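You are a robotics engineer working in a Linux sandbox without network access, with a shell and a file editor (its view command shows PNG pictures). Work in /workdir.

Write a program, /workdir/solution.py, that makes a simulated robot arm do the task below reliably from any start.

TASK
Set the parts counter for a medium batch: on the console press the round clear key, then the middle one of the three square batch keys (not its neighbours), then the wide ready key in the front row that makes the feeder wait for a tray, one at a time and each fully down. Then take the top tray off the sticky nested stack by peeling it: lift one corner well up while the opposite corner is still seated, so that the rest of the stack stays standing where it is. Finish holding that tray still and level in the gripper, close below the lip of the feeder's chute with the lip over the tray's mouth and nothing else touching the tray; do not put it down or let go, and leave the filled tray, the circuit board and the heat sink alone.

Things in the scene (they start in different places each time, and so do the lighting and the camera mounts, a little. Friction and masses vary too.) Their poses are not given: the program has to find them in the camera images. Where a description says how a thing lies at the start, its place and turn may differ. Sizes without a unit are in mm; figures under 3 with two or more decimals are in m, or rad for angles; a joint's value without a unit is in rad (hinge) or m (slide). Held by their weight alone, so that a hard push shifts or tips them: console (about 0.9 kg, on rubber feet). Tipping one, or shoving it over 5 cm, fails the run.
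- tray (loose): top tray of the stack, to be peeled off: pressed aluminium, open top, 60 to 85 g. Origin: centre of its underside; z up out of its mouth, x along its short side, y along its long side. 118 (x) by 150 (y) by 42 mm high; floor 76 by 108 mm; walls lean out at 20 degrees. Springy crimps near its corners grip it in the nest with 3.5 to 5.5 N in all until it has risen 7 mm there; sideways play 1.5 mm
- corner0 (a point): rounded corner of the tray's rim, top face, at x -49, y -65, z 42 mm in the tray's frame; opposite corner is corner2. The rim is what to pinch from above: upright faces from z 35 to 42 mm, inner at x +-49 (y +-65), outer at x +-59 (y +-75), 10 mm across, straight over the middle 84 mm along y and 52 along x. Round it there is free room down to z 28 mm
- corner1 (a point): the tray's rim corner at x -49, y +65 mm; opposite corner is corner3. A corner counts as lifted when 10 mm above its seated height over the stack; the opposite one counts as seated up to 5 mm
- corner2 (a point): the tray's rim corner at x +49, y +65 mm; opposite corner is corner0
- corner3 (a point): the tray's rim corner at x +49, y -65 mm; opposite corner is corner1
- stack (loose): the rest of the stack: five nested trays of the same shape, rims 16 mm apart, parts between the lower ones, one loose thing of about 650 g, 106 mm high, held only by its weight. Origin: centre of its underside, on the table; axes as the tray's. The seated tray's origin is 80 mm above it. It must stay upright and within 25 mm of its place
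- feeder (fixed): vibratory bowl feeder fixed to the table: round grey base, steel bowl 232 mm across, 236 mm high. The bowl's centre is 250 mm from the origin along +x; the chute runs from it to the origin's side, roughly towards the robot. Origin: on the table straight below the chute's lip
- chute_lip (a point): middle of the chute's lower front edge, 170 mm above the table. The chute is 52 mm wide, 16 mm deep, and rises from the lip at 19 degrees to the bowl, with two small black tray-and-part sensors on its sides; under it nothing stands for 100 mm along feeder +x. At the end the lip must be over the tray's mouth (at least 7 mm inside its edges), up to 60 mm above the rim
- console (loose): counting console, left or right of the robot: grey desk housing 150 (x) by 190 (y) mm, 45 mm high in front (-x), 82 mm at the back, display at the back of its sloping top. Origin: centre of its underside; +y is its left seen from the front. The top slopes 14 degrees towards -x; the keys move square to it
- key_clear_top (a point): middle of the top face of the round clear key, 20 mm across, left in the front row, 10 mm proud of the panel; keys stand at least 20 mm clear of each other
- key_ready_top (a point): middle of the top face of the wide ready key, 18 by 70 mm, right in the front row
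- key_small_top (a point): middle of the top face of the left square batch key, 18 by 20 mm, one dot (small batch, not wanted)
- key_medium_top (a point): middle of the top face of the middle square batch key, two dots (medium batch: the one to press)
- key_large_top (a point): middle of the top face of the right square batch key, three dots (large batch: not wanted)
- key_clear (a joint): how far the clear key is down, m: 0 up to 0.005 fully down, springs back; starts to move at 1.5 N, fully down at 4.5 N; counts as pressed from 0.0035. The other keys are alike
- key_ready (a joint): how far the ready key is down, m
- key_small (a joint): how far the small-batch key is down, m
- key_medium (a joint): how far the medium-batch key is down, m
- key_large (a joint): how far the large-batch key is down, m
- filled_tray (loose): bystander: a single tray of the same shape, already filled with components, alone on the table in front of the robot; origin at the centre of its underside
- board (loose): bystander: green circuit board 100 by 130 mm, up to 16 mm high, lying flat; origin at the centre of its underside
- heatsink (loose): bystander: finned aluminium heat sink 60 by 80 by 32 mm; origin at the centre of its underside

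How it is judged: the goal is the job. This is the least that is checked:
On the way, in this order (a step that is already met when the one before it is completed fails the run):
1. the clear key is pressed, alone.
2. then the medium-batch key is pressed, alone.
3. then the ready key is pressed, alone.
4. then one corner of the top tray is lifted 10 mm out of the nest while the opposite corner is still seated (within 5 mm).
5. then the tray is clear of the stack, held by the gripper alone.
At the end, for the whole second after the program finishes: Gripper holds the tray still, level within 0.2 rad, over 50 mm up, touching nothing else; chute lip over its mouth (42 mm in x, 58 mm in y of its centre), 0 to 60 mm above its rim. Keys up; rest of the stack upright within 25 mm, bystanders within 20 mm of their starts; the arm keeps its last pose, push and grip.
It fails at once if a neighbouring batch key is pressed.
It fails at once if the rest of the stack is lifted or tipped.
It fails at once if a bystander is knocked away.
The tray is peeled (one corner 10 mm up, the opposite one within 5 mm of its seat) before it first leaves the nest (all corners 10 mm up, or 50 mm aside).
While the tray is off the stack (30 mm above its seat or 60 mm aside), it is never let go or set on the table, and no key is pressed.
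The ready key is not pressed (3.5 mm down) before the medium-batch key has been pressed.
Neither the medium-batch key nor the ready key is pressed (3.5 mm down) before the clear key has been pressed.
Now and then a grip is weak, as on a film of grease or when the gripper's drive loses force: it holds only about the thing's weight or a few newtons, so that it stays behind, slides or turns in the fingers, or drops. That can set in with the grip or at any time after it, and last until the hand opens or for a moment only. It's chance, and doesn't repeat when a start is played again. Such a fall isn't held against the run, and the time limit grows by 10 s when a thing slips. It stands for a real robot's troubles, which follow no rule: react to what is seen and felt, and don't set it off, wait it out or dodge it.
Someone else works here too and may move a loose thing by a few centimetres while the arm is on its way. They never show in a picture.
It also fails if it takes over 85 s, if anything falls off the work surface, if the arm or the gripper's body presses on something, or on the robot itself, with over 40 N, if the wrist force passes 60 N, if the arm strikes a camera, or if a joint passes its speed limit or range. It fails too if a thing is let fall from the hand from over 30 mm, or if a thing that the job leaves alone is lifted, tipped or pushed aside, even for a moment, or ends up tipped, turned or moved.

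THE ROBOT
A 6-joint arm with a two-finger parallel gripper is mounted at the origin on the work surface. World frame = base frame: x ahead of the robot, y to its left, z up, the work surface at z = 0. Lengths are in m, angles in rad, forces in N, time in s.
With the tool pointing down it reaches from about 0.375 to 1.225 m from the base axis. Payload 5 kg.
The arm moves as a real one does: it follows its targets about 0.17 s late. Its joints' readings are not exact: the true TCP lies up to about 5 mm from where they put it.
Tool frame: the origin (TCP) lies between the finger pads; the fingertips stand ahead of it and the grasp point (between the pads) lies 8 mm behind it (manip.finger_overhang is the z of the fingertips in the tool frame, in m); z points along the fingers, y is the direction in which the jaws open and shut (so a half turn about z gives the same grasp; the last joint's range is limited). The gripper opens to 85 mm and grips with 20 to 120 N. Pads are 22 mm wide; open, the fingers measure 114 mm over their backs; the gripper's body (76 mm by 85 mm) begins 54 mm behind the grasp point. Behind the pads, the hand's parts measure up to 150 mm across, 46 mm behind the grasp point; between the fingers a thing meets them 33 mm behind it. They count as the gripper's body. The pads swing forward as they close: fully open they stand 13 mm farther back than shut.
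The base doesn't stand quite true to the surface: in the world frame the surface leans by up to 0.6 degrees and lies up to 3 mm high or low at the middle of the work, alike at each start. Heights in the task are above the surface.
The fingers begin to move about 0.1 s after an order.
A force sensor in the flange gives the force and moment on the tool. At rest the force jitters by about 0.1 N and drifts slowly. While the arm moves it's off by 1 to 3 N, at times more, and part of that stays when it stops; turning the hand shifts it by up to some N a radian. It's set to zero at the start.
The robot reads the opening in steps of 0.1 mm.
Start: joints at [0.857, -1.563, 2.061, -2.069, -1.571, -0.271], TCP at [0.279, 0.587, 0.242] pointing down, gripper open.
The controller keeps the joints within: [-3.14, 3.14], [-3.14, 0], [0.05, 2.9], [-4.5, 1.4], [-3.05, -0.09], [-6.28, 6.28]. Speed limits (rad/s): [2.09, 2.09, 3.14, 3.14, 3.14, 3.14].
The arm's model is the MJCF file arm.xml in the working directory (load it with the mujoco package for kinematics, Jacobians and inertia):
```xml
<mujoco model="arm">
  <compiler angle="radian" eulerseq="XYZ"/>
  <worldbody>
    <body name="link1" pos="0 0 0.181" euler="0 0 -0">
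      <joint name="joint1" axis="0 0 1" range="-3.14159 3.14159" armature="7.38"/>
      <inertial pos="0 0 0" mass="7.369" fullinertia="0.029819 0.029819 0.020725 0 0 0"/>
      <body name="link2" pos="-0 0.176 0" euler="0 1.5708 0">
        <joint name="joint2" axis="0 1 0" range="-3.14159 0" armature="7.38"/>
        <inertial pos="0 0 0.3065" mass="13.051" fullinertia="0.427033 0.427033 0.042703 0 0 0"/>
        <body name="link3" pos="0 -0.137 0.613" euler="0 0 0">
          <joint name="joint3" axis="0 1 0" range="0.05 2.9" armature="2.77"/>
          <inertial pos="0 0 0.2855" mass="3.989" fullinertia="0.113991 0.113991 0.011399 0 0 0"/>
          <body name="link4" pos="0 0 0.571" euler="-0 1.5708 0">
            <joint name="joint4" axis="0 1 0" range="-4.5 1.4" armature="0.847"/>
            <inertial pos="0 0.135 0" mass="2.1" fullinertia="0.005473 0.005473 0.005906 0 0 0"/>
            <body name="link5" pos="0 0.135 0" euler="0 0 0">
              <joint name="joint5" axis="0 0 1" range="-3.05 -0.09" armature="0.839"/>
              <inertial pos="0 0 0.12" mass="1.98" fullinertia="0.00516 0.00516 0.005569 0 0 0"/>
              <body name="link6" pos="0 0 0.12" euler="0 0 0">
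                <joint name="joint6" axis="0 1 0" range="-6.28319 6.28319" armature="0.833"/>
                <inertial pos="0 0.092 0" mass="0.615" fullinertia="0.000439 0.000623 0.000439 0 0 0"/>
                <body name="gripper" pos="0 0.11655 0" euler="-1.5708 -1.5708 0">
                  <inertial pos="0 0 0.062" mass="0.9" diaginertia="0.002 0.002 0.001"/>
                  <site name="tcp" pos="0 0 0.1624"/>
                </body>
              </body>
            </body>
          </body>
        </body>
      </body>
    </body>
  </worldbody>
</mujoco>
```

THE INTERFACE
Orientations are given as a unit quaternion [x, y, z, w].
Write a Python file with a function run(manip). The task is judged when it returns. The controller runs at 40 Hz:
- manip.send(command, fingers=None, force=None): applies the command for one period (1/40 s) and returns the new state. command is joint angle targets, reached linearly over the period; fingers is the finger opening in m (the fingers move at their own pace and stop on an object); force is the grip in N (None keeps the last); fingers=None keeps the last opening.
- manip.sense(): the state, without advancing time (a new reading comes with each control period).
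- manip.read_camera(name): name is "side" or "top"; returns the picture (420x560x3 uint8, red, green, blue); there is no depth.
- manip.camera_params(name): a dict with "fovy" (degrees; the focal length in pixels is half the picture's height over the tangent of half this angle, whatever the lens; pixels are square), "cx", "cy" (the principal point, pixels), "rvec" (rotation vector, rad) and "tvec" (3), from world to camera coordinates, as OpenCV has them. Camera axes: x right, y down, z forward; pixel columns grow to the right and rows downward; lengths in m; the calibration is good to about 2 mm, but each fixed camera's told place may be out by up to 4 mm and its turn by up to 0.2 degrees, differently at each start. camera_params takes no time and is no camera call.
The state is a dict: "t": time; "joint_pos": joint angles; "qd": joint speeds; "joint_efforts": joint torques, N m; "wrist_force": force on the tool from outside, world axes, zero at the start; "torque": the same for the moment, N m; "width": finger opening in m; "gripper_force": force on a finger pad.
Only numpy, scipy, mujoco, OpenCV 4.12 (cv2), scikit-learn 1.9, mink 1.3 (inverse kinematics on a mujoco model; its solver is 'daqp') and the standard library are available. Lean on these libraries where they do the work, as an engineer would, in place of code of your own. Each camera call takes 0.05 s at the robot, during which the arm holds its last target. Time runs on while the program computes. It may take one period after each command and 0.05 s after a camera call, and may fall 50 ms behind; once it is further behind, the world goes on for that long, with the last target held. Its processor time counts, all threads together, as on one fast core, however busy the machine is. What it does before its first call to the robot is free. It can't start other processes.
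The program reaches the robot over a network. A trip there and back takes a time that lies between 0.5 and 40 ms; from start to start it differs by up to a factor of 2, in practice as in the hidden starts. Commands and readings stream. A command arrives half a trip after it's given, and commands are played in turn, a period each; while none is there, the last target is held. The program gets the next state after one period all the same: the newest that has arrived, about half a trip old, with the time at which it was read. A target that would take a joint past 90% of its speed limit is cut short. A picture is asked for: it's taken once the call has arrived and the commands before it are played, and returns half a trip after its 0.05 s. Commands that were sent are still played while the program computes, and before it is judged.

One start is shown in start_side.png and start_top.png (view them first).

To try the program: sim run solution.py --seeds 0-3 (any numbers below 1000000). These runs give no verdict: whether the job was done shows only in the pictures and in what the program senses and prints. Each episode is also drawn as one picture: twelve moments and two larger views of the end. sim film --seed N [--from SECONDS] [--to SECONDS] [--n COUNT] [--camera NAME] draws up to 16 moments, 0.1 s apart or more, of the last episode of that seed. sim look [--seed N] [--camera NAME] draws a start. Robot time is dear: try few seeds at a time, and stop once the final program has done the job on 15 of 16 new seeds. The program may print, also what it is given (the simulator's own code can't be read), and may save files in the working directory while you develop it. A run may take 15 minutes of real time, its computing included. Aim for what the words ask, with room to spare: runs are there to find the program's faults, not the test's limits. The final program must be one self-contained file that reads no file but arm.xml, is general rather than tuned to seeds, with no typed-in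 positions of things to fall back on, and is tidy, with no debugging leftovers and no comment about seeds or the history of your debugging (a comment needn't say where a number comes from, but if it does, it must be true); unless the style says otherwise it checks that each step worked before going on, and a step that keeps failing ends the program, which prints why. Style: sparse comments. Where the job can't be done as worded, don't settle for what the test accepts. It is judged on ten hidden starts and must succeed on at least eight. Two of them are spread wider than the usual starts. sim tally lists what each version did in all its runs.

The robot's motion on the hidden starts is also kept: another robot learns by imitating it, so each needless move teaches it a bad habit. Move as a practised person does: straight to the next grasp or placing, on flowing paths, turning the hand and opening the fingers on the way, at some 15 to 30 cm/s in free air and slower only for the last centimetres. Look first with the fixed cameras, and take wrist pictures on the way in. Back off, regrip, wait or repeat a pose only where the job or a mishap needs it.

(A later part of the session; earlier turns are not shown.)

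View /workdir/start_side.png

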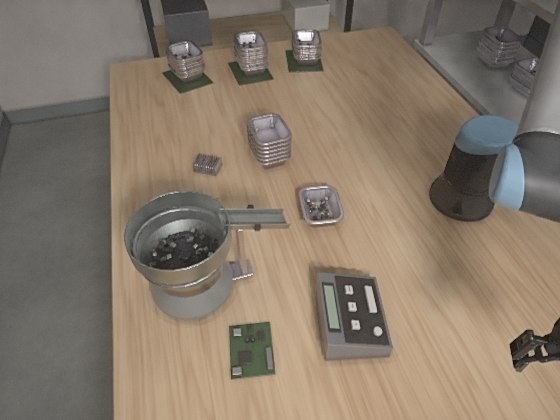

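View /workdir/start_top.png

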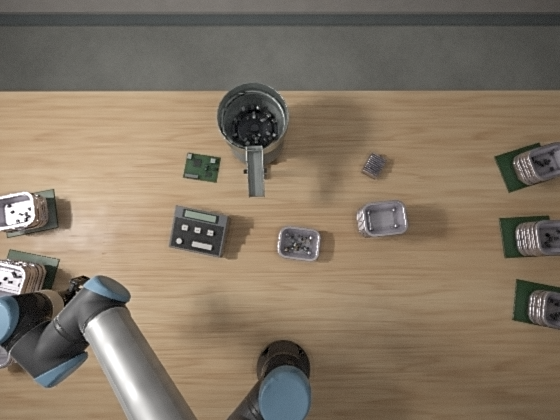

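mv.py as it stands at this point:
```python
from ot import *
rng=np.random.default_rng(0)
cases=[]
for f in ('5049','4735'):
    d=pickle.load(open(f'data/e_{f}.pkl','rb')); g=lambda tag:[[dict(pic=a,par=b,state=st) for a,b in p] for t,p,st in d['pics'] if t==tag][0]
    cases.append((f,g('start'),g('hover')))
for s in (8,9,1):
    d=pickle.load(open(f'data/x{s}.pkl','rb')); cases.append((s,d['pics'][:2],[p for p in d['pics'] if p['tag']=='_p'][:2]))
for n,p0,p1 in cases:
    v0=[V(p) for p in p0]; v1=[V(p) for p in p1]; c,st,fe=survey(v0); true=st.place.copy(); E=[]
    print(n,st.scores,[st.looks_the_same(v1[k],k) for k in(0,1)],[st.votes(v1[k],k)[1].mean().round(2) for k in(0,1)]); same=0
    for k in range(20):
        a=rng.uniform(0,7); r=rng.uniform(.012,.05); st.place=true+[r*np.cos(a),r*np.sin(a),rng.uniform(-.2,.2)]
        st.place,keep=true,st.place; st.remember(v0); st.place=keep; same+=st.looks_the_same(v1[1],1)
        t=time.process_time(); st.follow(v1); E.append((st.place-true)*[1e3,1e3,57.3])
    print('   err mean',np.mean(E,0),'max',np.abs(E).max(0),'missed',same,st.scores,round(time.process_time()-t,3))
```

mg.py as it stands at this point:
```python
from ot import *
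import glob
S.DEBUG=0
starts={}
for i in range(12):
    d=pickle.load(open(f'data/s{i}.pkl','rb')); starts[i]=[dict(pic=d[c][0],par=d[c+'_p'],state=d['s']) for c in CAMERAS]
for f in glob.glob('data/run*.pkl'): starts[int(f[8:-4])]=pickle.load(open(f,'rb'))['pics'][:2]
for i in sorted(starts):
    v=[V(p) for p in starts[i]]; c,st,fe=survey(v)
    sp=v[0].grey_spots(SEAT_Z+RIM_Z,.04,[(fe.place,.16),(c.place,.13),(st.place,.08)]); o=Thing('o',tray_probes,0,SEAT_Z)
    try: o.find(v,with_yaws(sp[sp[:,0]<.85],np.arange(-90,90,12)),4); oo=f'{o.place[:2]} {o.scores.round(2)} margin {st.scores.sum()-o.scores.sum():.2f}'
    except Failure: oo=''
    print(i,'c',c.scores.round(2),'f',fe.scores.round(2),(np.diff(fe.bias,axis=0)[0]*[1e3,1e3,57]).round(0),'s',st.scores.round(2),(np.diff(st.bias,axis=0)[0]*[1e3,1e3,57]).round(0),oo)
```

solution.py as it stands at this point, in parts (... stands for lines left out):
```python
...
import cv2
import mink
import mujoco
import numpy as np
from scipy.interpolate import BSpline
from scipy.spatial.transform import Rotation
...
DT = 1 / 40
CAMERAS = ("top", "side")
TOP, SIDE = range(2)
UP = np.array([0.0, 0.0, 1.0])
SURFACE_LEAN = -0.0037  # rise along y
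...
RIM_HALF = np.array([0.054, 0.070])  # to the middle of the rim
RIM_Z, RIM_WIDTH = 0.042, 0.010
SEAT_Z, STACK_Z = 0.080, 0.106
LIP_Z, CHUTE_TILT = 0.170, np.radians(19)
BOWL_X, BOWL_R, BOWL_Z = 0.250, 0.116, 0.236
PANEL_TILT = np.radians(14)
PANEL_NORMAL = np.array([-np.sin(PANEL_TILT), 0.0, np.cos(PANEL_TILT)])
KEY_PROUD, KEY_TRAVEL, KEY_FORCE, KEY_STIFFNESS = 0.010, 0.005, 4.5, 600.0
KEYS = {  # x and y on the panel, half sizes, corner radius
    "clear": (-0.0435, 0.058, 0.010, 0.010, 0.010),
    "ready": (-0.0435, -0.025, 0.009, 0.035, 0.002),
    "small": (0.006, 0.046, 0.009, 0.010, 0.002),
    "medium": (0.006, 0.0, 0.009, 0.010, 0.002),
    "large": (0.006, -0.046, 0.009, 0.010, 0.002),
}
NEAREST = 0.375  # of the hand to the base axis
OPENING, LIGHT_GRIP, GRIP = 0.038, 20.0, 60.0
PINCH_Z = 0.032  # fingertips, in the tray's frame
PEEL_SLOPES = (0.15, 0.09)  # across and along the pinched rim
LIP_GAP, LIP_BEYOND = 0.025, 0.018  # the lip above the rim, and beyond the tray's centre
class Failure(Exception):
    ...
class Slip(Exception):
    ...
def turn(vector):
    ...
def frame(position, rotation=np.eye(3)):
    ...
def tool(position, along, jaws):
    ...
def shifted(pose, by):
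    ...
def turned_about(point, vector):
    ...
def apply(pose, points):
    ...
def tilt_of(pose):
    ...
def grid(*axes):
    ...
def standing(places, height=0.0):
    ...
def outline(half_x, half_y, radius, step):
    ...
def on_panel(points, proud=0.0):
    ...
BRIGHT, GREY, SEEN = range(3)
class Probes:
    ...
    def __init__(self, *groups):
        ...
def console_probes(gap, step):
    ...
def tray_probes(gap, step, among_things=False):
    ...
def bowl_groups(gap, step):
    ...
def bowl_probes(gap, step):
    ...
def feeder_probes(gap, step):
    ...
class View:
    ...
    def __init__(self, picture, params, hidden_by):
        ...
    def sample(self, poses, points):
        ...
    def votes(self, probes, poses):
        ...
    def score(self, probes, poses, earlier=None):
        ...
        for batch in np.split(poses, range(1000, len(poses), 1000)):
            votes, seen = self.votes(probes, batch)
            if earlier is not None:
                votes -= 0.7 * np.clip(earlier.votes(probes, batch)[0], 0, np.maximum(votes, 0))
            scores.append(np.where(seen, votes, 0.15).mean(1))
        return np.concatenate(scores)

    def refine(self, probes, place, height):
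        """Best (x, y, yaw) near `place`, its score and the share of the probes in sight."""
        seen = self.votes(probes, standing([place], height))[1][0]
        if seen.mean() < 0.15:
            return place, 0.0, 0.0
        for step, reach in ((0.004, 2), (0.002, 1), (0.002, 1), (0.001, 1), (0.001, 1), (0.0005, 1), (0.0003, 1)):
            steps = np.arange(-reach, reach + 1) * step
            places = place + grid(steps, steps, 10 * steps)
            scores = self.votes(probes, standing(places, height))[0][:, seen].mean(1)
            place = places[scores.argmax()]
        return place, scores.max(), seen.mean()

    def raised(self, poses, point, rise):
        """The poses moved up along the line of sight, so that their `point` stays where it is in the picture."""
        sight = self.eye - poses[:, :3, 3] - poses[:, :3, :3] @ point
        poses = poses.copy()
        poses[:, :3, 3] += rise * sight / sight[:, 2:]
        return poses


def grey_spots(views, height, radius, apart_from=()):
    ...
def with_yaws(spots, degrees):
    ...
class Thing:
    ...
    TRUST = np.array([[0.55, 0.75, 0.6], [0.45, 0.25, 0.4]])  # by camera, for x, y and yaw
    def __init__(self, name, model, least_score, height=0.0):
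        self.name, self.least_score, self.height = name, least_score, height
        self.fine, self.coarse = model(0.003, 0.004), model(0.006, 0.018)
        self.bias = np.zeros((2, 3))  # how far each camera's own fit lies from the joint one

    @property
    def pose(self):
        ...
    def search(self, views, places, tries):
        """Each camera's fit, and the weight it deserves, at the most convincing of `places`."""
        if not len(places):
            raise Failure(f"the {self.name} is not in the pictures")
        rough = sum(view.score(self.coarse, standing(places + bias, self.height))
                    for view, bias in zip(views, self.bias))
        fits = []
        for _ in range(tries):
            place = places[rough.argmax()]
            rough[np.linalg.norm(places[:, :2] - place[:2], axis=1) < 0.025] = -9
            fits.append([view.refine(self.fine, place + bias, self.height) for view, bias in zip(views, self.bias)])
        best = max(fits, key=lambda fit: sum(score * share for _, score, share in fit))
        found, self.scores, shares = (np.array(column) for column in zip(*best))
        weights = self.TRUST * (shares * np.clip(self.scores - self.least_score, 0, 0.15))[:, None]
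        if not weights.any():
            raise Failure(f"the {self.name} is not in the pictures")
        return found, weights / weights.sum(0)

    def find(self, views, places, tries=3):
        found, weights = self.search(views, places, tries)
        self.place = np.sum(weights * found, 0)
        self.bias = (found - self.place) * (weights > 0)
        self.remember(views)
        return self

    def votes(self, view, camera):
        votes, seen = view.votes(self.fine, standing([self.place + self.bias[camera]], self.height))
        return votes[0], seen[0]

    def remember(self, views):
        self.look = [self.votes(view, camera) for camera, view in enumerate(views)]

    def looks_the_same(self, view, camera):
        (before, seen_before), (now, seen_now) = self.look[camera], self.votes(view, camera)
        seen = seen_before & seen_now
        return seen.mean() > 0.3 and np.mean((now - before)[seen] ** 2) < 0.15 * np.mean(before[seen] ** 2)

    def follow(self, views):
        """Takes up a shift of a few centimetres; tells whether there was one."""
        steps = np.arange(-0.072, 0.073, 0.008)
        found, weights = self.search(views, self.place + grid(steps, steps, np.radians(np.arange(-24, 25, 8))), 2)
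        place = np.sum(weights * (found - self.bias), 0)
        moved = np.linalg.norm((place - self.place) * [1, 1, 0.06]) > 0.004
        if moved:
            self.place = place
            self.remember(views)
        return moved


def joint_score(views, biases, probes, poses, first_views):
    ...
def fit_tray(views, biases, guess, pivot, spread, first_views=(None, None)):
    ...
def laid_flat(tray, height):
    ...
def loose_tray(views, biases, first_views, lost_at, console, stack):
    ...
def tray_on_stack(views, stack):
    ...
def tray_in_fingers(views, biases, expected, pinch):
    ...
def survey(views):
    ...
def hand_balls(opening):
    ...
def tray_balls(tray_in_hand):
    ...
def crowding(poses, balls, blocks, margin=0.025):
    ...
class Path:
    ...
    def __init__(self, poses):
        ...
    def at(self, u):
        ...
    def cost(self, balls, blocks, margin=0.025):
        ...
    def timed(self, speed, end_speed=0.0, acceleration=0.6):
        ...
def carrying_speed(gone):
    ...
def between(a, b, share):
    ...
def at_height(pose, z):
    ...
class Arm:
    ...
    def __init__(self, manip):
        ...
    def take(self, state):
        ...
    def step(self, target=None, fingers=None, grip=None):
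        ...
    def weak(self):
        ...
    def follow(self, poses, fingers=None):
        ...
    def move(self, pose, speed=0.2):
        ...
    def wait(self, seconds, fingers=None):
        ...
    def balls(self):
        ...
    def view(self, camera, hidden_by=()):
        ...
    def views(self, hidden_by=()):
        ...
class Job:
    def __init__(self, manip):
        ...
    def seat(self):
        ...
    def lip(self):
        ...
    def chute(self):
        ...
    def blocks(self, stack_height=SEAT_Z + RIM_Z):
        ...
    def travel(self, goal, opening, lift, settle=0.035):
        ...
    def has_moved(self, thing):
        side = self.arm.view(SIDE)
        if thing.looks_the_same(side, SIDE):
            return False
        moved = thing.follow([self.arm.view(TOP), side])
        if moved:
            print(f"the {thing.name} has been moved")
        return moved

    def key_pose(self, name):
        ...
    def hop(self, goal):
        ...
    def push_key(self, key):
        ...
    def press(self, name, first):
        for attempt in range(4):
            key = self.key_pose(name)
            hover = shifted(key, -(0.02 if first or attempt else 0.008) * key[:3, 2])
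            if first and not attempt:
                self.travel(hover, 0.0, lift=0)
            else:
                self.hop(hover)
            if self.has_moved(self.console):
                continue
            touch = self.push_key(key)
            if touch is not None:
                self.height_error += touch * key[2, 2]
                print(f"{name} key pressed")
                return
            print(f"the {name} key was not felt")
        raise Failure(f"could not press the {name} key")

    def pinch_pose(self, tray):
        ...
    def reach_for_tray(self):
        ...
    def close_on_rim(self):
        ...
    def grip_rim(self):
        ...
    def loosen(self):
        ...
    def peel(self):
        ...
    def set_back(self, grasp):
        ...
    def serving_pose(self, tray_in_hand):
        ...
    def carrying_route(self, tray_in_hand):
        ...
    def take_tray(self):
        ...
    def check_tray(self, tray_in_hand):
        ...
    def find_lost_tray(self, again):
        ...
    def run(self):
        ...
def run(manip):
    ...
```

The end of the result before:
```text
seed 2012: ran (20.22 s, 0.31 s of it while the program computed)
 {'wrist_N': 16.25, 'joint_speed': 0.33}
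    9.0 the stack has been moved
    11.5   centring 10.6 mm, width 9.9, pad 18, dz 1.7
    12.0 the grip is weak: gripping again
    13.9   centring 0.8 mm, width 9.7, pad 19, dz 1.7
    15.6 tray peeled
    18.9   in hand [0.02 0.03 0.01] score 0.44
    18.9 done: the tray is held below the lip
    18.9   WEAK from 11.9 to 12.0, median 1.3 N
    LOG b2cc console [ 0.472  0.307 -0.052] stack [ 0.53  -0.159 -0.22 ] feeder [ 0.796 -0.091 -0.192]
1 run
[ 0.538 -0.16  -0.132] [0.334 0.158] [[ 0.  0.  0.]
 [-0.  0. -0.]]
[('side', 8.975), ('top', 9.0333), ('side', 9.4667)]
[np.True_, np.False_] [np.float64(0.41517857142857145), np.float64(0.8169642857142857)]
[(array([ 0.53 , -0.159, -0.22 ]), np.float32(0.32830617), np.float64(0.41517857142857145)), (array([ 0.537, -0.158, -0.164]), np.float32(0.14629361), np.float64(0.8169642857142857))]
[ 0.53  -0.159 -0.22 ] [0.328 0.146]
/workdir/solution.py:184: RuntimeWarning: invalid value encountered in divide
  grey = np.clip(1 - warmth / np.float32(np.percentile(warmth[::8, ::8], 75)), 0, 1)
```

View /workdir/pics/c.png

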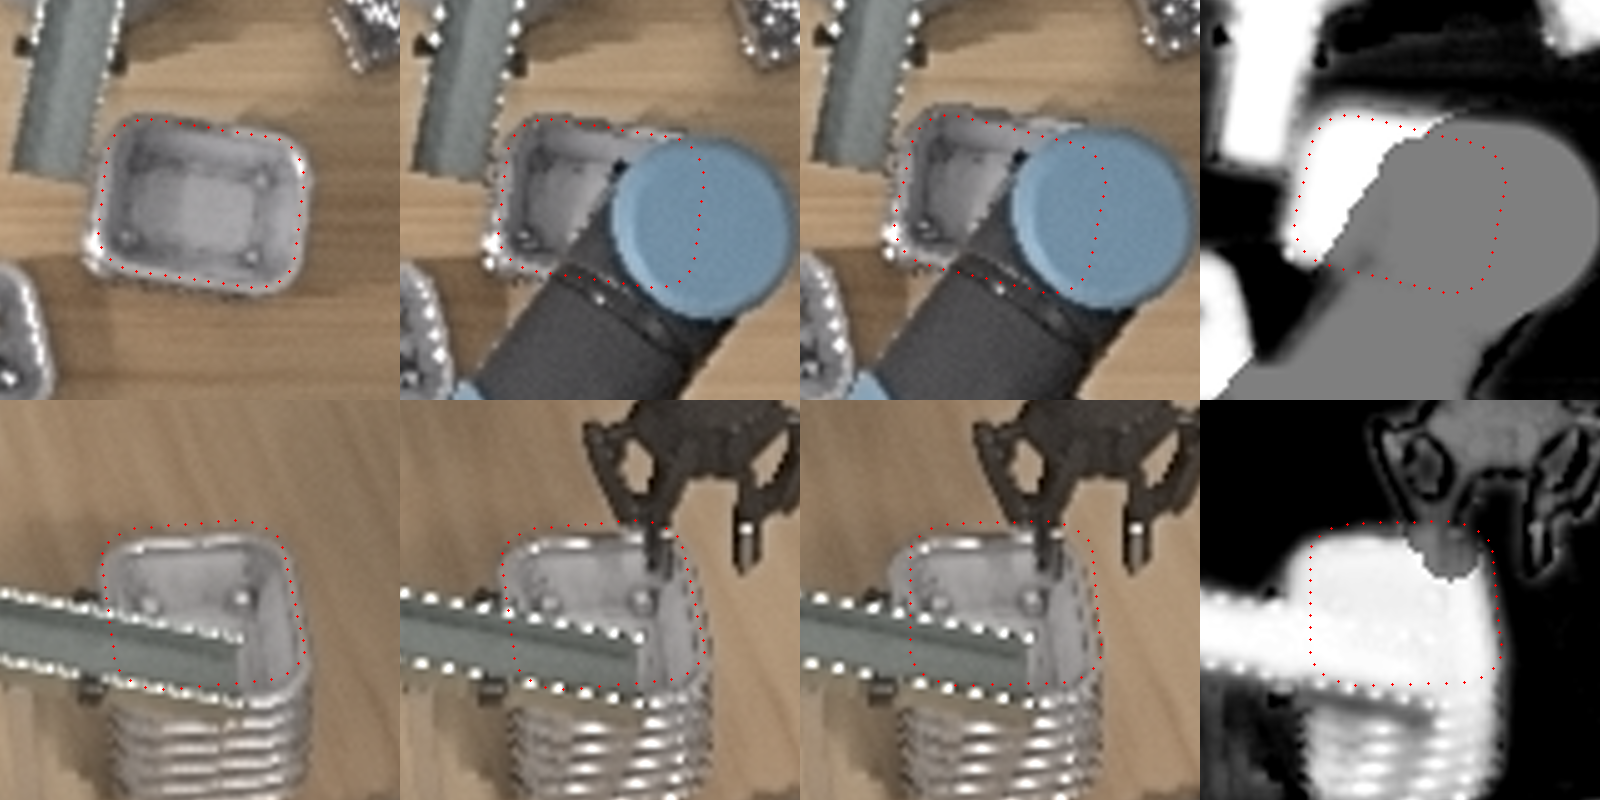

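```bash
cd /workdir; python - <<'E'
s=open('solution.py').read()
a=s.index('    def refine'); b=s.index('    def raised')
s=s[:a]+'''    def refine(self, probes, place, height, look=None):
        """Best (x, y, yaw) near `place`, its score and the share of the probes in sight.

        Given `look`, the thing's votes in an earlier picture, it matches those instead of the bare model.
        """
        seen = self.votes(probes, standing([place], height))[1][0]
        if seen.mean() < 0.15:
            return place, 0.0, 0.0
        for step, reach in ((0.004, 2), (0.002, 1), (0.002, 1), (0.001, 1), (0.001, 1), (0.0005, 1), (0.0003, 1)):
            steps = np.arange(-reach, reach + 1) * step
            places = place + grid(steps, steps, 10 * steps)
            votes = self.votes(probes, standing(places, height))[0][:, seen]
            best = np.argmax(votes.mean(1) if look is None else -np.mean((votes - look[seen]) ** 2, 1))
            place = places[best]
        return place, votes[best].mean(), seen.mean()

'''+s[b:]
s=s.replace('''            fits.append([view.refine(self.fine, place + bias, self.height) for view, bias in zip(views, self.bias)])
''','''            fits.append([view.refine(self.fine, place + bias, self.height, look)
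                         for view, bias, look in zip(views, self.bias, self.looks)])
''')
s=s.replace("from the joint one\n","from the joint one\n        self.looks = [None, None]\n")
s=s.replace('''        self.remember(views)
        return self
''','''        self.looks = [self.votes(view, camera)[0] for camera, view in enumerate(views)]
        return self
''')
a=s.index('    def remember'); b=s.index('    def follow(self, views')
s=s[:a]+'''    def looks_the_same(self, view, camera):
        before, (now, seen) = self.looks[camera], self.votes(view, camera)
        return seen.mean() > 0.3 and np.mean((now - before)[seen] ** 2) < 0.15 * np.mean(before[seen] ** 2)

'''+s[b:]
s=s.replace("            self.place = place\n            self.remember(views)\n","            self.place = place\n").replace("[1, 1, 0.06]) > 0.004","[1, 1, 0.06]) > 0.006")
s=s.replace('''        moved = thing.follow([self.arm.view(TOP), side])
''','''        top = self.arm.view(TOP)
        moved = not thing.looks_the_same(top, TOP) and thing.follow([top, side])
''')
open('solution.py','w').write(s)
s=open('mv.py').read()
s=s.replace("for n,p0,p1 in cases:","d=pickle.load(open('data/run2012.pkl','rb')); H=[p for p in d['pics'] if p['tag']=='has_moved'][3:]; cases.append((2012,d['pics'][:2],[H[1],H[0]]))\nfor n,p0,p1 in cases:")
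s=s.replace("st.place,keep=true,st.place; st.remember(v0); st.place=keep; same+=st.looks_the_same(v1[1],1)","same+=st.looks_the_same(v1[1],1) or st.looks_the_same(v1[0],0)")
s+='''
import glob
for f in sorted(glob.glob('data/run*.pkl')):
    d=pickle.load(open(f,'rb')); H=[p for p in d['pics'] if p['tag']=='has_moved']
    if H[1]['cam']!='top': continue
    c,st,fe=survey([V(p) for p in d['pics'][:2]]); p0=c.place; v=[V(H[1]),V(H[0])]; same=[bool(c.looks_the_same(v[k],k)) for k in(0,1)]; c.follow(v)
    print(f,same,'moved %.1f'%(1e3*np.linalg.norm((c.place-p0)[:2])),'vs earlier',((c.place-d['places']['console'])*[1e3,1e3,57]).round(1),[bool(c.looks_the_same(V(p),1)) for p in H[2:5]])
'''
open('mv.py','w').write(s)
E
OPENBLAS_NUM_THREADS=1 python mv.py
```

```text
5049 [0.426 0.181] [np.True_, np.True_] [np.float64(0.42), np.float64(0.74)]
   err mean [1.066 0.298 0.305] max [2.216 1.845 2.178] missed 0 [0.456 0.08 ] 0.033
4735 [0.514 0.375] [np.False_, np.True_] [np.float64(0.71), np.float64(0.76)]
   err mean [ 1.137 -0.273  1.773] max [1.282 0.474 2.229] missed 0 [0.44  0.345] 0.024
8 [0.453 0.44 ] [np.False_, np.True_] [np.float64(0.62), np.float64(0.79)]
   err mean [0.24  2.488 1.091] max [0.618 2.788 2.253] missed 0 [0.294 0.441] 0.037
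9 [0.461 0.435] [np.True_, np.True_] [np.float64(0.46), np.float64(0.57)]
   err mean [-0.227  0.799  0.278] max [1.224 1.625 2.104] missed 0 [0.414 0.429] 0.031
1 [0.451 0.262] [np.True_, np.True_] [np.float64(0.57), np.float64(0.76)]
   err mean [ 0.076 -0.008 -0.427] max [0.206 0.214 0.674] missed 0 [0.473 0.275] 0.037
2012 [0.334 0.158] [np.True_, np.False_] [np.float64(0.42), np.float64(0.82)]
   err mean [-0.449  0.386 -0.365] max [0.785 0.609 1.025] missed 0 [0.326 0.145] 0.03
data/run1007.pkl [False, False] moved 19.6 vs earlier [ 0.   0.6 -0.2] [True, True, True]
data/run126.pkl [False, False] moved 18.4 vs earlier [0.1 0.5 0.2] [True, True, True]
data/run13.pkl [False, False] moved 32.2 vs earlier [-0.2 -0.2  0. ] [True, True, True]
data/run16.pkl [False, False] moved 19.9 vs earlier [-0.1 -0.  -0.1] [True, True, True]
data/run18.pkl [False, False] moved 34.6 vs earlier [-0.1  0.9 -0.1] [True, True, True]
data/run2.pkl [False, False] moved 19.3 vs earlier [ 0.1 -0.2 -0.1] [True, True, True]
data/run20.pkl [False, False] moved 26.6 vs earlier [-0.1 -0.   0. ] [True, True, True]
data/run3.pkl [False, False] moved 25.0 vs earlier [0.2 0.2 0.3] [True, True, True]
data/run8.pkl [False, False] moved 16.1 vs earlier [-0.1 -0.1 -0. ] [True, True, True]
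data/run9.pkl [False, False] moved 21.8 vs earlier [-0.2 -0.2 -0.4] [True, True, True]
```

```bash
cd /workdir; sim run solution.py --seeds 2012,3000-3015 > f3.txt 2>&1; grep -v "printed:\|drawn" f3.txt | sed 's/  peaks.*limit)://; s/ key pressed//' | tr -s ' ' | tr '\n' '|' | sed 's/|seed/\nseed/g'; echo; python - <<'E'
import re,cv2,numpy as np
F=re.findall(r'seed (3\d+) drawn, picture: (\S+)',open('/workdir/f3.txt').read()); T=[]
for s,f in F:
    im=cv2.imread(f); t=im[675+70:675+380,600+70:600+520].copy(); cv2.putText(t,s,(5,20),0,.7,(0,0,255),2); T.append(t)
cv2.imwrite('/workdir/pics/c.png',np.vstack([np.hstack(T[i:i+4]) for i in range(0,16,4)]))
E
```

View /workdir/pics/c.png

```text
seed 2012: ran (17.61 s, 0.28 s of it while the program computed)| {'wrist_N': 16.26, 'joint_speed': 0.33}| clear| medium| ready| tray peeled| done: the tray is held below the lip
seed 3000: ran (22.9 s, 0.38 s of it while the program computed)| {'wrist_N': 16.6, 'joint_speed': 0.44}; upsets: ['console was moved 17 mm at 3.5 s']| the console has been moved| clear| medium| ready| the grip is weak: gripping again| tray peeled| done: the tray is held below the lip
seed 3001: ran (18.32 s, 0.29 s of it while the program computed)| {'wrist_N': 15.71, 'joint_speed': 0.37}| clear| medium| ready| tray peeled| done: the tray is held below the lip
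seed 3002: ran (18.26 s, 0.33 s of it while the program computed)| {'wrist_N': 15.11, 'joint_speed': 0.32}| clear| medium| ready| tray peeled| done: the tray is held below the lip
seed 3003: ran (18.36 s, 0.18 s of it while the program computed)| {'wrist_N': 17.29, 'joint_speed': 0.39}| clear| medium| ready| tray peeled| done: the tray is held below the lip
seed 3004: ran (19.64 s, 0.54 s of it while the program computed)| {'wrist_N': 16.25, 'joint_speed': 0.39}| clear| medium| ready| tray peeled| done: the tray is held below the lip
seed 3005: ran (20.85 s, 0.1 s of it while the program computed)| {'wrist_N': 16.72, 'joint_speed': 0.38}; upsets: ['console was moved 35 mm at 3.2 s']| the console has been moved| clear| medium| ready| tray peeled| done: the tray is held below the lip
seed 3006: ran (21.76 s, 0.38 s of it while the program computed)| {'wrist_N': 17.27, 'joint_speed': 0.47}; upsets: ['console was moved 27 mm at 3.5 s']| the console has been moved| clear| medium| ready| tray peeled| done: the tray is held below the lip
seed 3007: ran (20.23 s, 0.19 s of it while the program computed)| {'wrist_N': 17.99, 'joint_speed': 0.37}; upsets: ['console was moved 22 mm at 3.3 s']| the console has been moved| clear| medium| ready| tray peeled| done: the tray is held below the lip
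seed 3008: ran (18.35 s, 0.23 s of it while the program computed)| {'wrist_N': 16.2, 'joint_speed': 0.3}; upsets: ['console was moved 26 mm at 1.6 s']| the console has been moved| clear| medium| ready| tray peeled| done: the tray is held below the lip
seed 3009: ran (19.79 s, 0.2 s of it while the program computed)| {'wrist_N': 15.94, 'joint_speed': 0.41}; upsets: ['console was moved 21 mm at 3.1 s']| the console has been moved| clear| medium| ready| tray peeled| done: the tray is held below the lip
seed 3010: ran (20.67 s, 0.12 s of it while the program computed)| {'wrist_N': 15.72, 'joint_speed': 0.43}; upsets: ['console was moved 18 mm at 3.2 s']| the console has been moved| clear| medium| ready| tray peeled| done: the tray is held below the lip
seed 3011: ran (18.52 s, 0.15 s of it while the program computed)| {'wrist_N': 15.46, 'joint_speed': 0.33}; upsets: ['console was moved 27 mm at 1.4 s']| the console has been moved| clear| medium| ready| tray peeled| done: the tray is held below the lip
seed 3012: ran (17.36 s, 0.12 s of it while the program computed)| {'wrist_N': 15.24, 'joint_speed': 0.32}| clear| medium| ready| tray peeled| done: the tray is held below the lip
seed 3013: ran (17.41 s, 0.12 s of it while the program computed)| {'wrist_N': 15.31, 'joint_speed': 0.37}| clear| medium| ready| tray peeled| done: the tray is held below the lip
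seed 3014: ran (18.46 s, 0.13 s of it while the program computed)| {'wrist_N': 16.5, 'joint_speed': 0.35}; upsets: ['console was moved 22 mm at 1.5 s']| the console has been moved| clear| medium| ready| tray peeled| done: the tray is held below the lip
seed 3015: ran (18.13 s, 0.12 s of it while the program computed)| {'wrist_N': 16.57, 'joint_speed': 0.38}; upsets: ['console was moved 17 mm at 1.2 s']| the console has been moved| clear| medium| ready| tray peeled| done: the tray is held below the lip|17 run|
```

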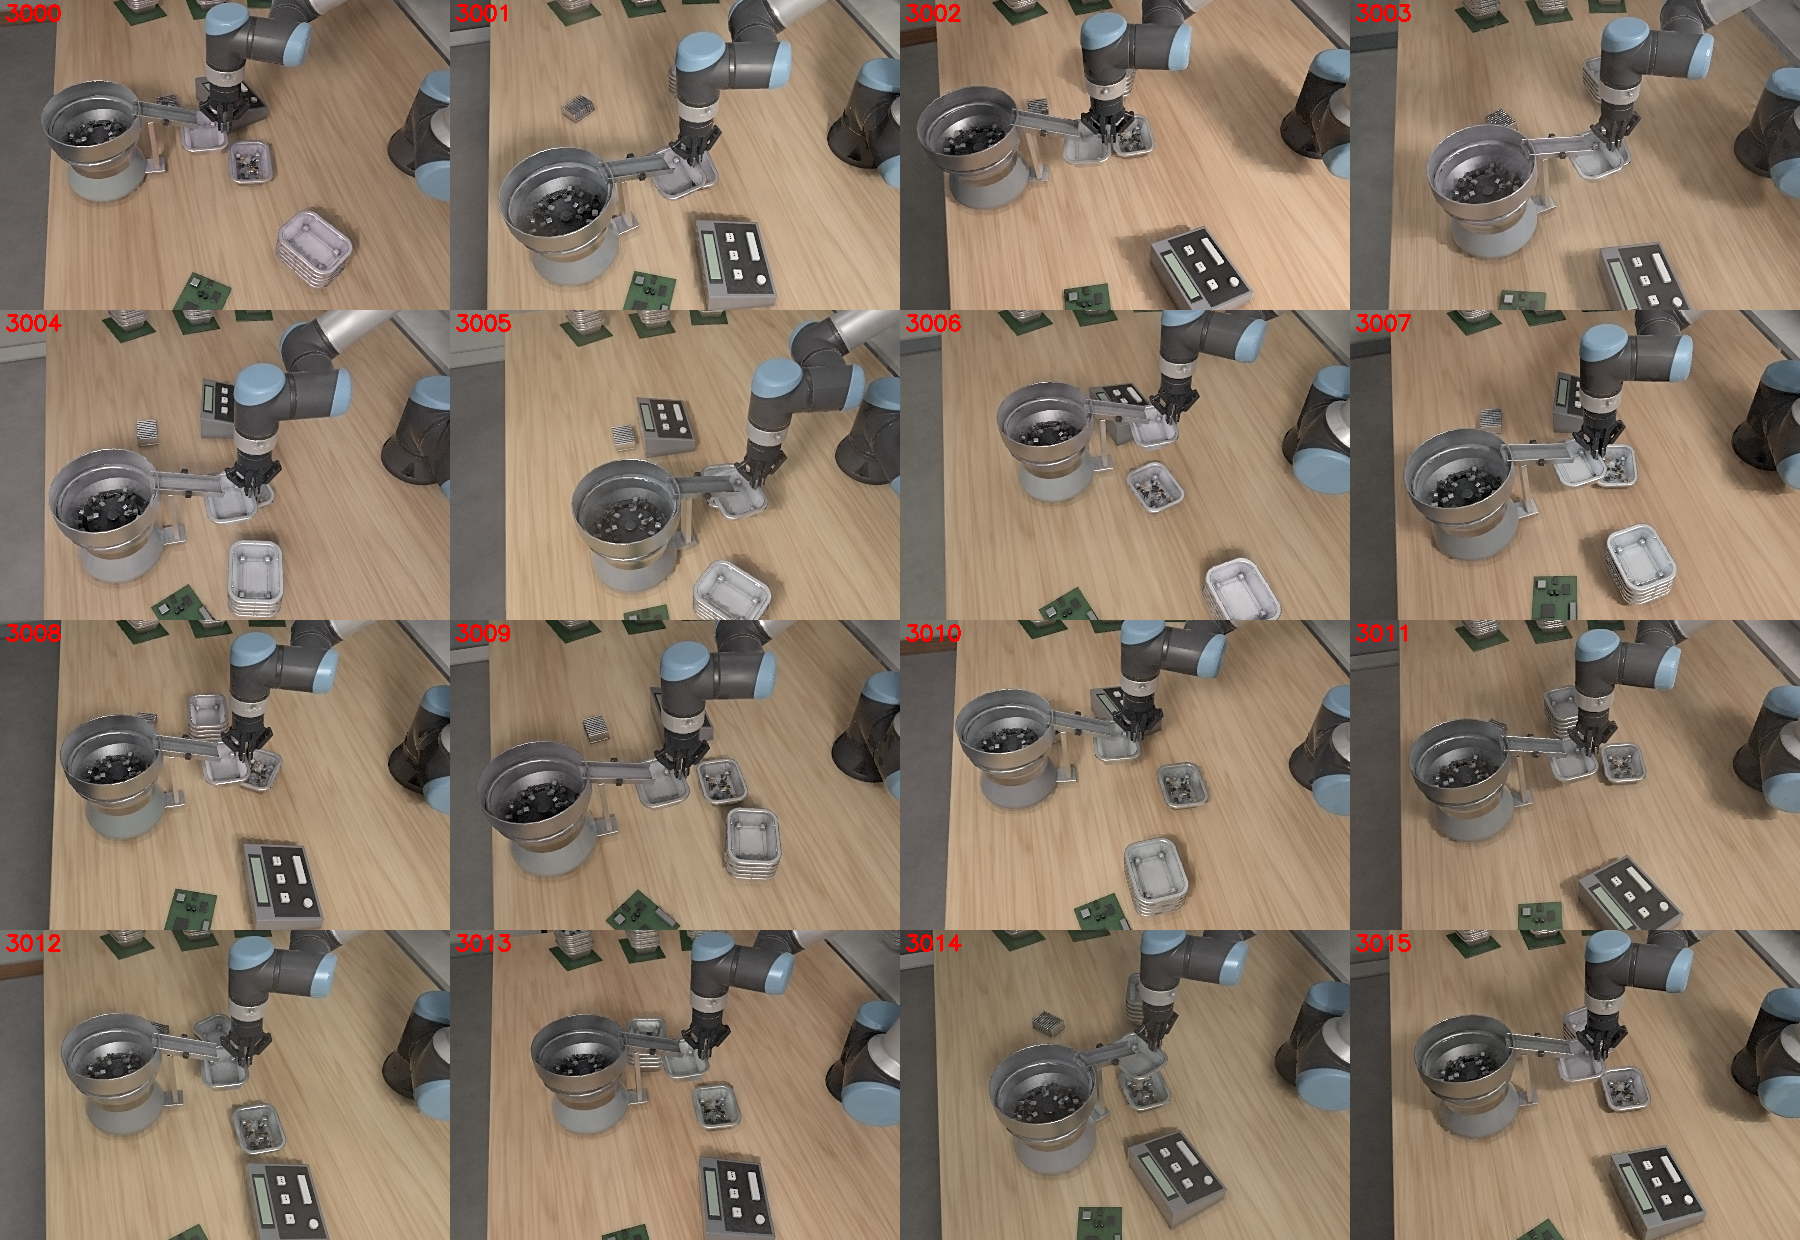

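```bash
cd /workdir; python - <<'E'
import glob,cv2,numpy as np
im=cv2.imread(glob.glob('pics/film_*_3014.png')[0])
cv2.imwrite('pics/c.png',np.hstack([cv2.resize(im[780:980,200:430],None,fx=4,fy=4,interpolation=cv2.INTER_CUBIC),cv2.resize(im[770:970,790:1020],None,fx=4,fy=4,interpolation=cv2.INTER_CUBIC)]))
E
sim tally solution.py | tail -20; mkdir -p dev; for f in *.py *.txt *.sh; do [ $f != solution.py ] && mv $f dev/; done; mv data dev/; rm -rf __pycache__; ls; wc -l solution.py; grep -n "#" solution.py
```

View /workdir/pics/c.png

```text
version 1, grab.py: 45 runs, on seeds 0-11,100-131,1007; peak wrist force 0 N, highest fall 0 mm, largest shift of a thing to be left alone 0 mm
version 2, e1.py: 2 runs, on seeds 0,5; peak wrist force 47 N, highest fall 0 mm, largest shift of a thing to be left alone 0 mm
version 3, dev_run.py: 6 runs, on seeds 1-4,6,11; peak wrist force 17 N, highest fall 0 mm, largest shift of a thing to be left alone 1 mm
version 4, dev_run.py: 3 runs, on seeds 1,8-9; peak wrist force 16 N, highest fall 28 mm, largest shift of a thing to be left alone 1 mm
version 5, dev_run.py: 10 runs, on seeds 12-21; peak wrist force 18 N, highest fall 0 mm, largest shift of a thing to be left alone 1 mm
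version 6, dev_run.py: 7 runs, on seeds 12-13,15-17,19,21; peak wrist force 18 N, highest fall 85 mm, largest shift of a thing to be left alone 75 mm
version 7, dev_run.py: 5 runs, on seeds 12,15-17,19; peak wrist force 18 N, highest fall 85 mm, largest shift of a thing to be left alone 1 mm
version 8, dev_run.py: 2 runs, on seeds 10,20; peak wrist force 17 N, highest fall 0 mm, largest shift of a thing to be left alone 1 mm
version 9, solution.py: 8 runs, on seeds 1000-1007; peak wrist force 17 N, highest fall 0 mm, largest shift of a thing to be left alone 1 mm
version 10, dev_run.py: 4 runs, on seeds 126,129,1007,2012; peak wrist force 17 N, highest fall 0 mm, largest shift of a thing to be left alone 2 mm
version 11, solution.py: 16 runs, on seeds 2000-2015; peak wrist force 18 N, highest fall 0 mm, largest shift of a thing to be left alone 2 mm
version 12, solution.py as it stands: 17 runs, on seeds 2012,3000-3015; peak wrist force 18 N, highest fall 0 mm, largest shift of a thing to be left alone 2 mm
arm.xml
dev
pics
solution.py
start_side.png
start_top.png
889 solution.py
15:SURFACE_LEAN = -0.0037  # rise along y
17:# Shapes, each in its thing's own frame.
18:RIM_HALF = np.array([0.054, 0.070])  # to the middle of the rim
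26:KEYS = {  # x and y on the panel, half sizes, corner radius
34:NEAREST = 0.375  # of the hand to the base axis
36:PINCH_Z = 0.032  # fingertips, in the tray's frame
37:PEEL_SLOPES = (0.15, 0.09)  # across and along the pinched rim
38:LIP_GAP, LIP_BEYOND = 0.025, 0.018  # the lip above the rim, and beyond the tray's centre
49:# ---------------------------------------------------------------- geometry
114:# ---------------------------------------------------------------- vision
131:    patches.append((0.0535, 0.0, 0.012, 0.056, 0.001, gap, 0.0))  # display
132:    patches.append((-0.0175, 0.0, 0.051, 0.088, 0.001, -gap, 0.0))  # dark panel
186:        grey = np.minimum(grey / np.maximum(greyest_nearby, 0.5), 1)  # haze on a lens tints things like the wood
258:    TRUST = np.array([[0.55, 0.75, 0.6], [0.45, 0.25, 0.4]])  # by camera, for x, y and yaw
263:        self.bias = np.zeros((2, 3))  # how far each camera's own fit lies from the joint one
409:# ---------------------------------------------------------------- paths
489:# ---------------------------------------------------------------- arm
557:# ---------------------------------------------------------------- the job
565:        self.height_error = 0.002  # how much higher things are felt than they are reckoned to be
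567:        self.nested = self.seated = True  # on the stack; and still in the seat it started in
```

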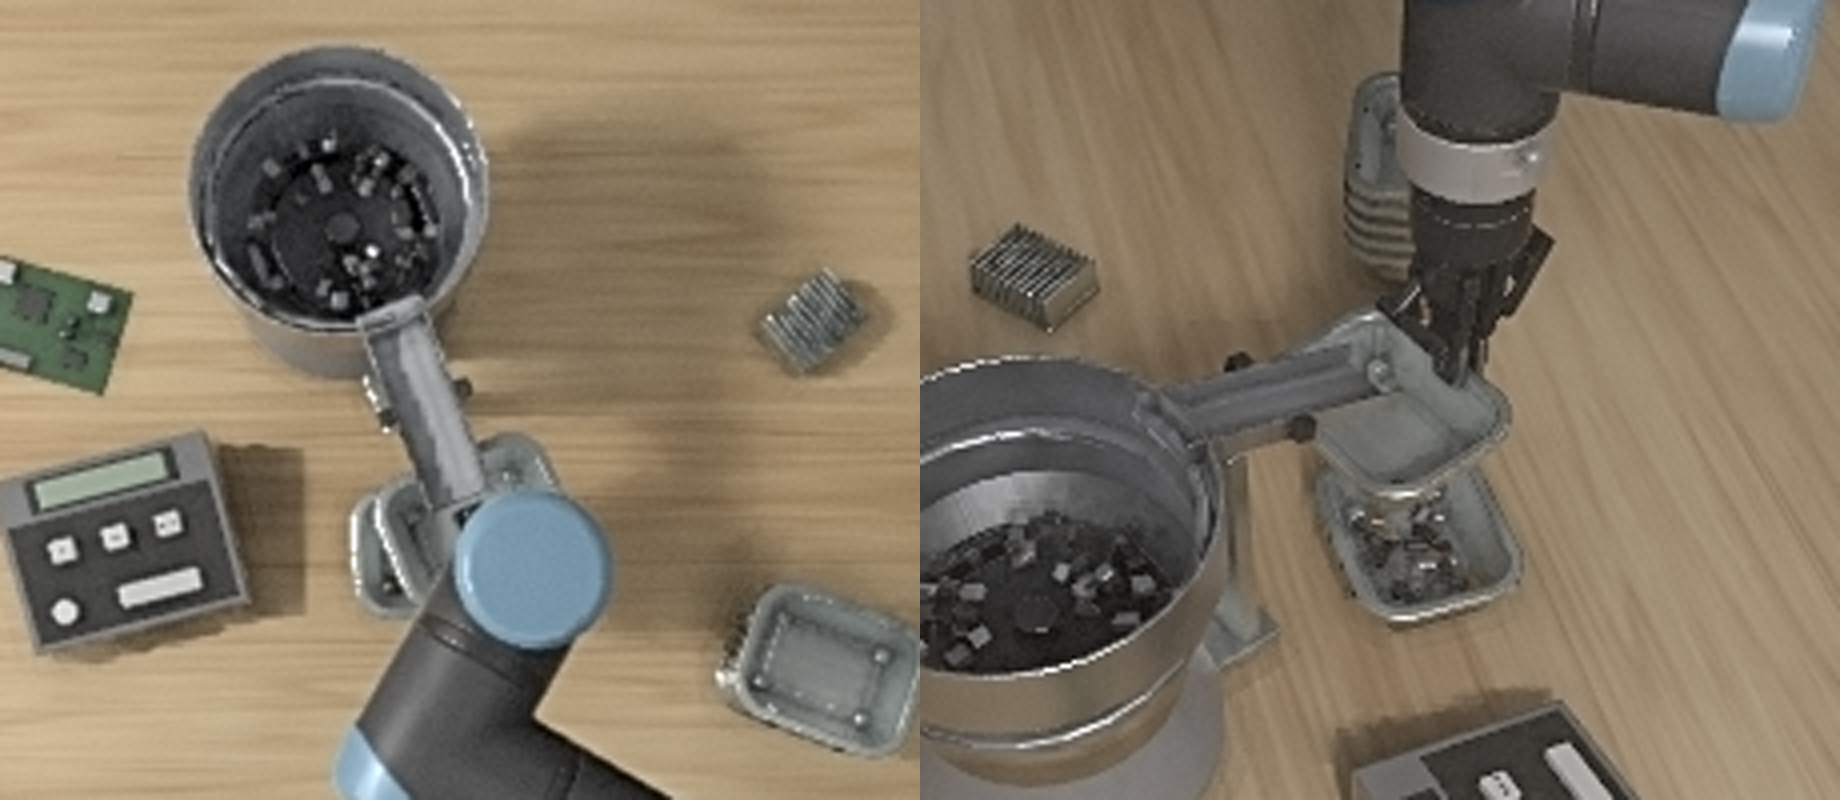

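```bash
cd /workdir; sim film --seed 21 --from 23.8 --to 26.8 --n 12; python - <<'E'
import pickle,cv2,numpy as np,glob
rows=[]
for s in (13,21):
    P=[p for p in pickle.load(open(f'dev/data/run{s}.pkl','rb'))['pics'] if p['cam']=='side']; L=[p for p in P if p['tag']=='find_lost_tray'][0]
    rows.append(np.hstack([cv2.resize(p['pic'][120:330,180:420,::-1],None,fx=2.2,fy=2.2,interpolation=cv2.INTER_CUBIC) for p in (P[0],L,P[-1])]))
cv2.imwrite('pics/c.png',np.vstack(rows))
E
```

View /workdir/pics/c.png

```text
picture: /workdir/pics/part_0_21.png
```

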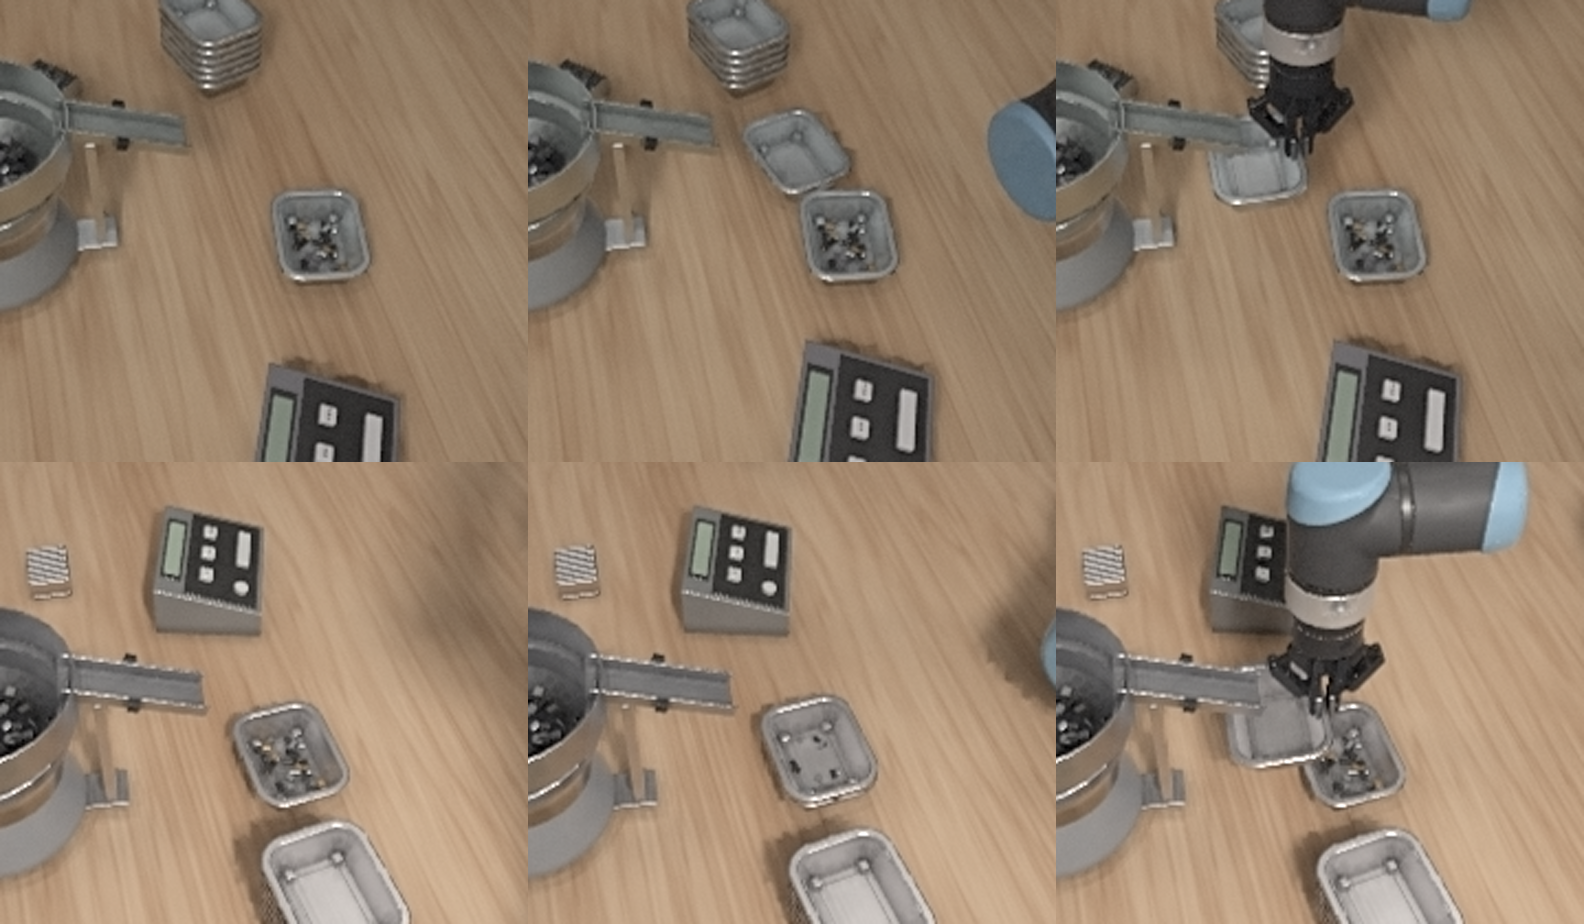

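View /workdir/pics/part_0_21.png

View /workdir/pics/film_40_17.png

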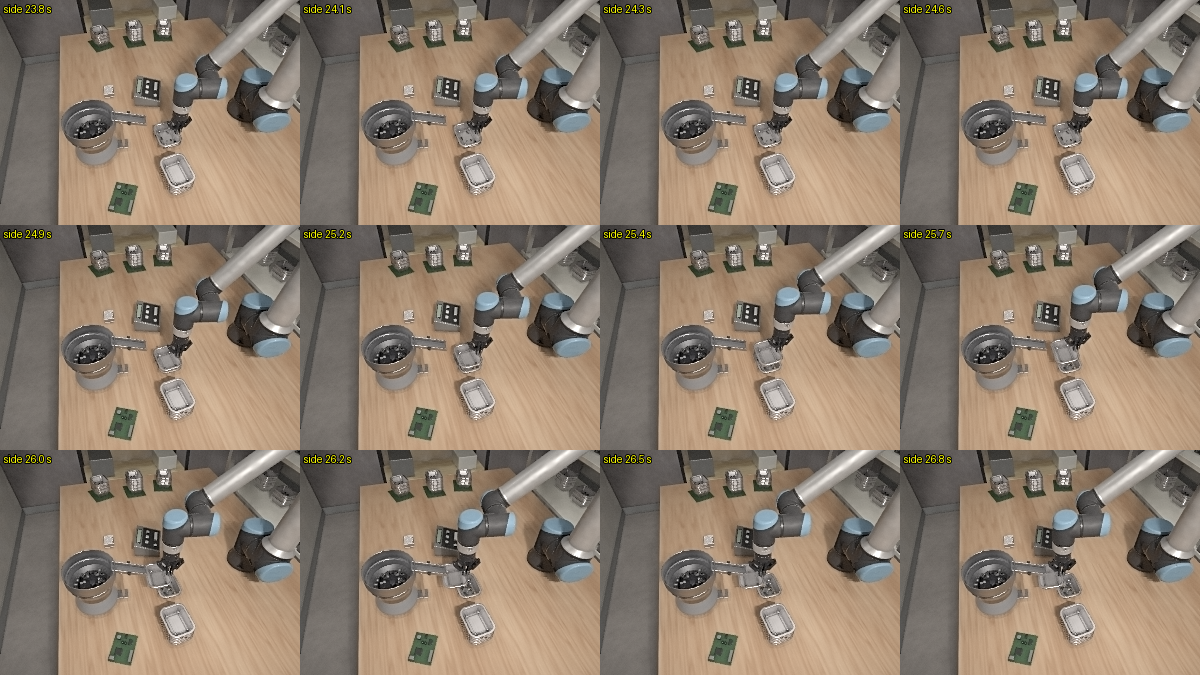

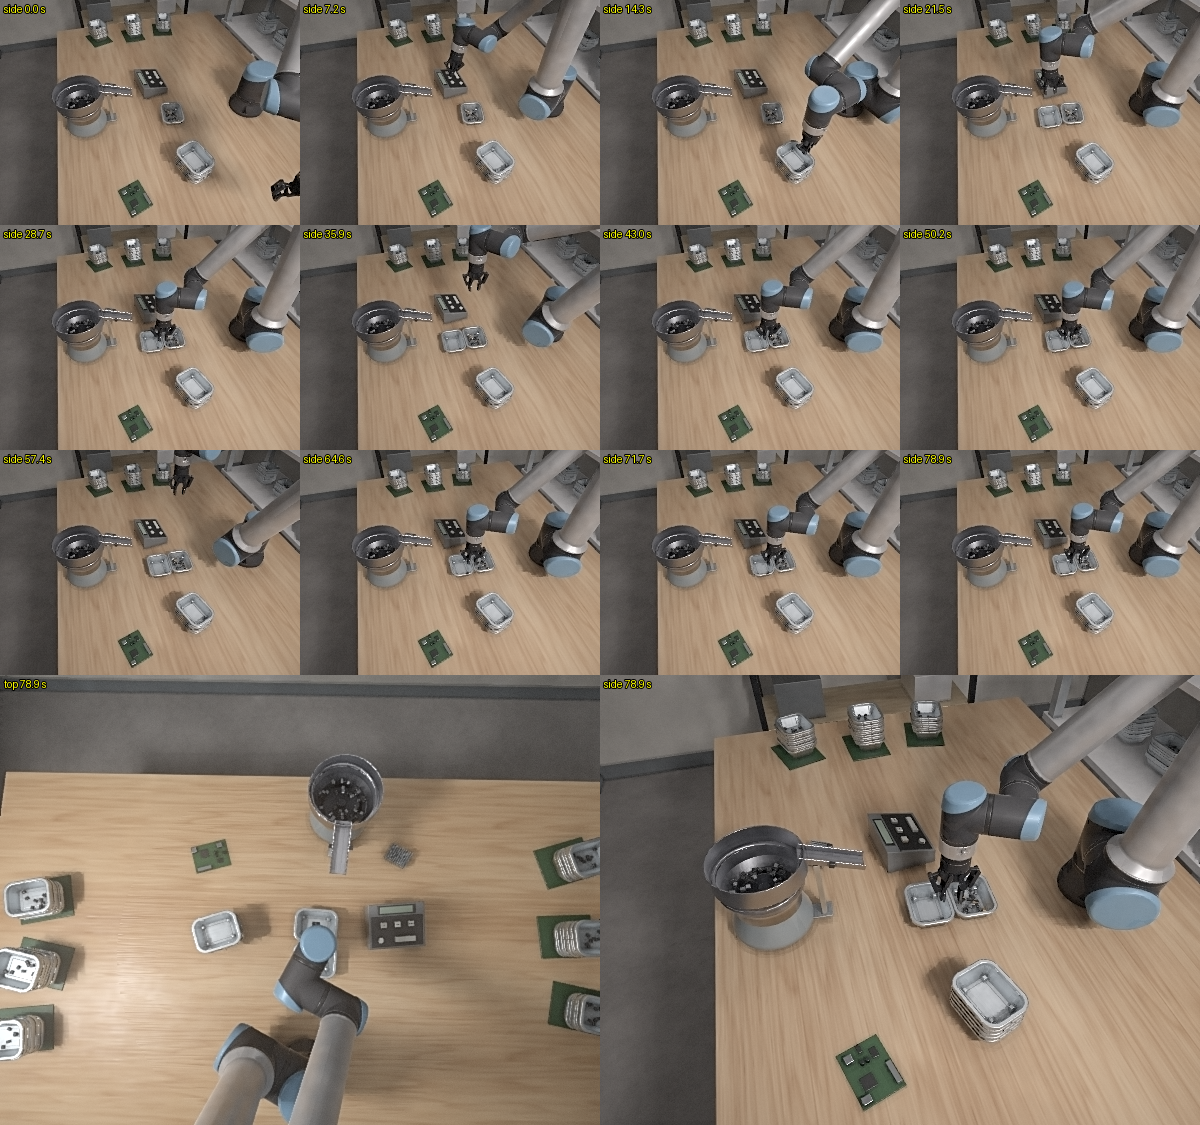

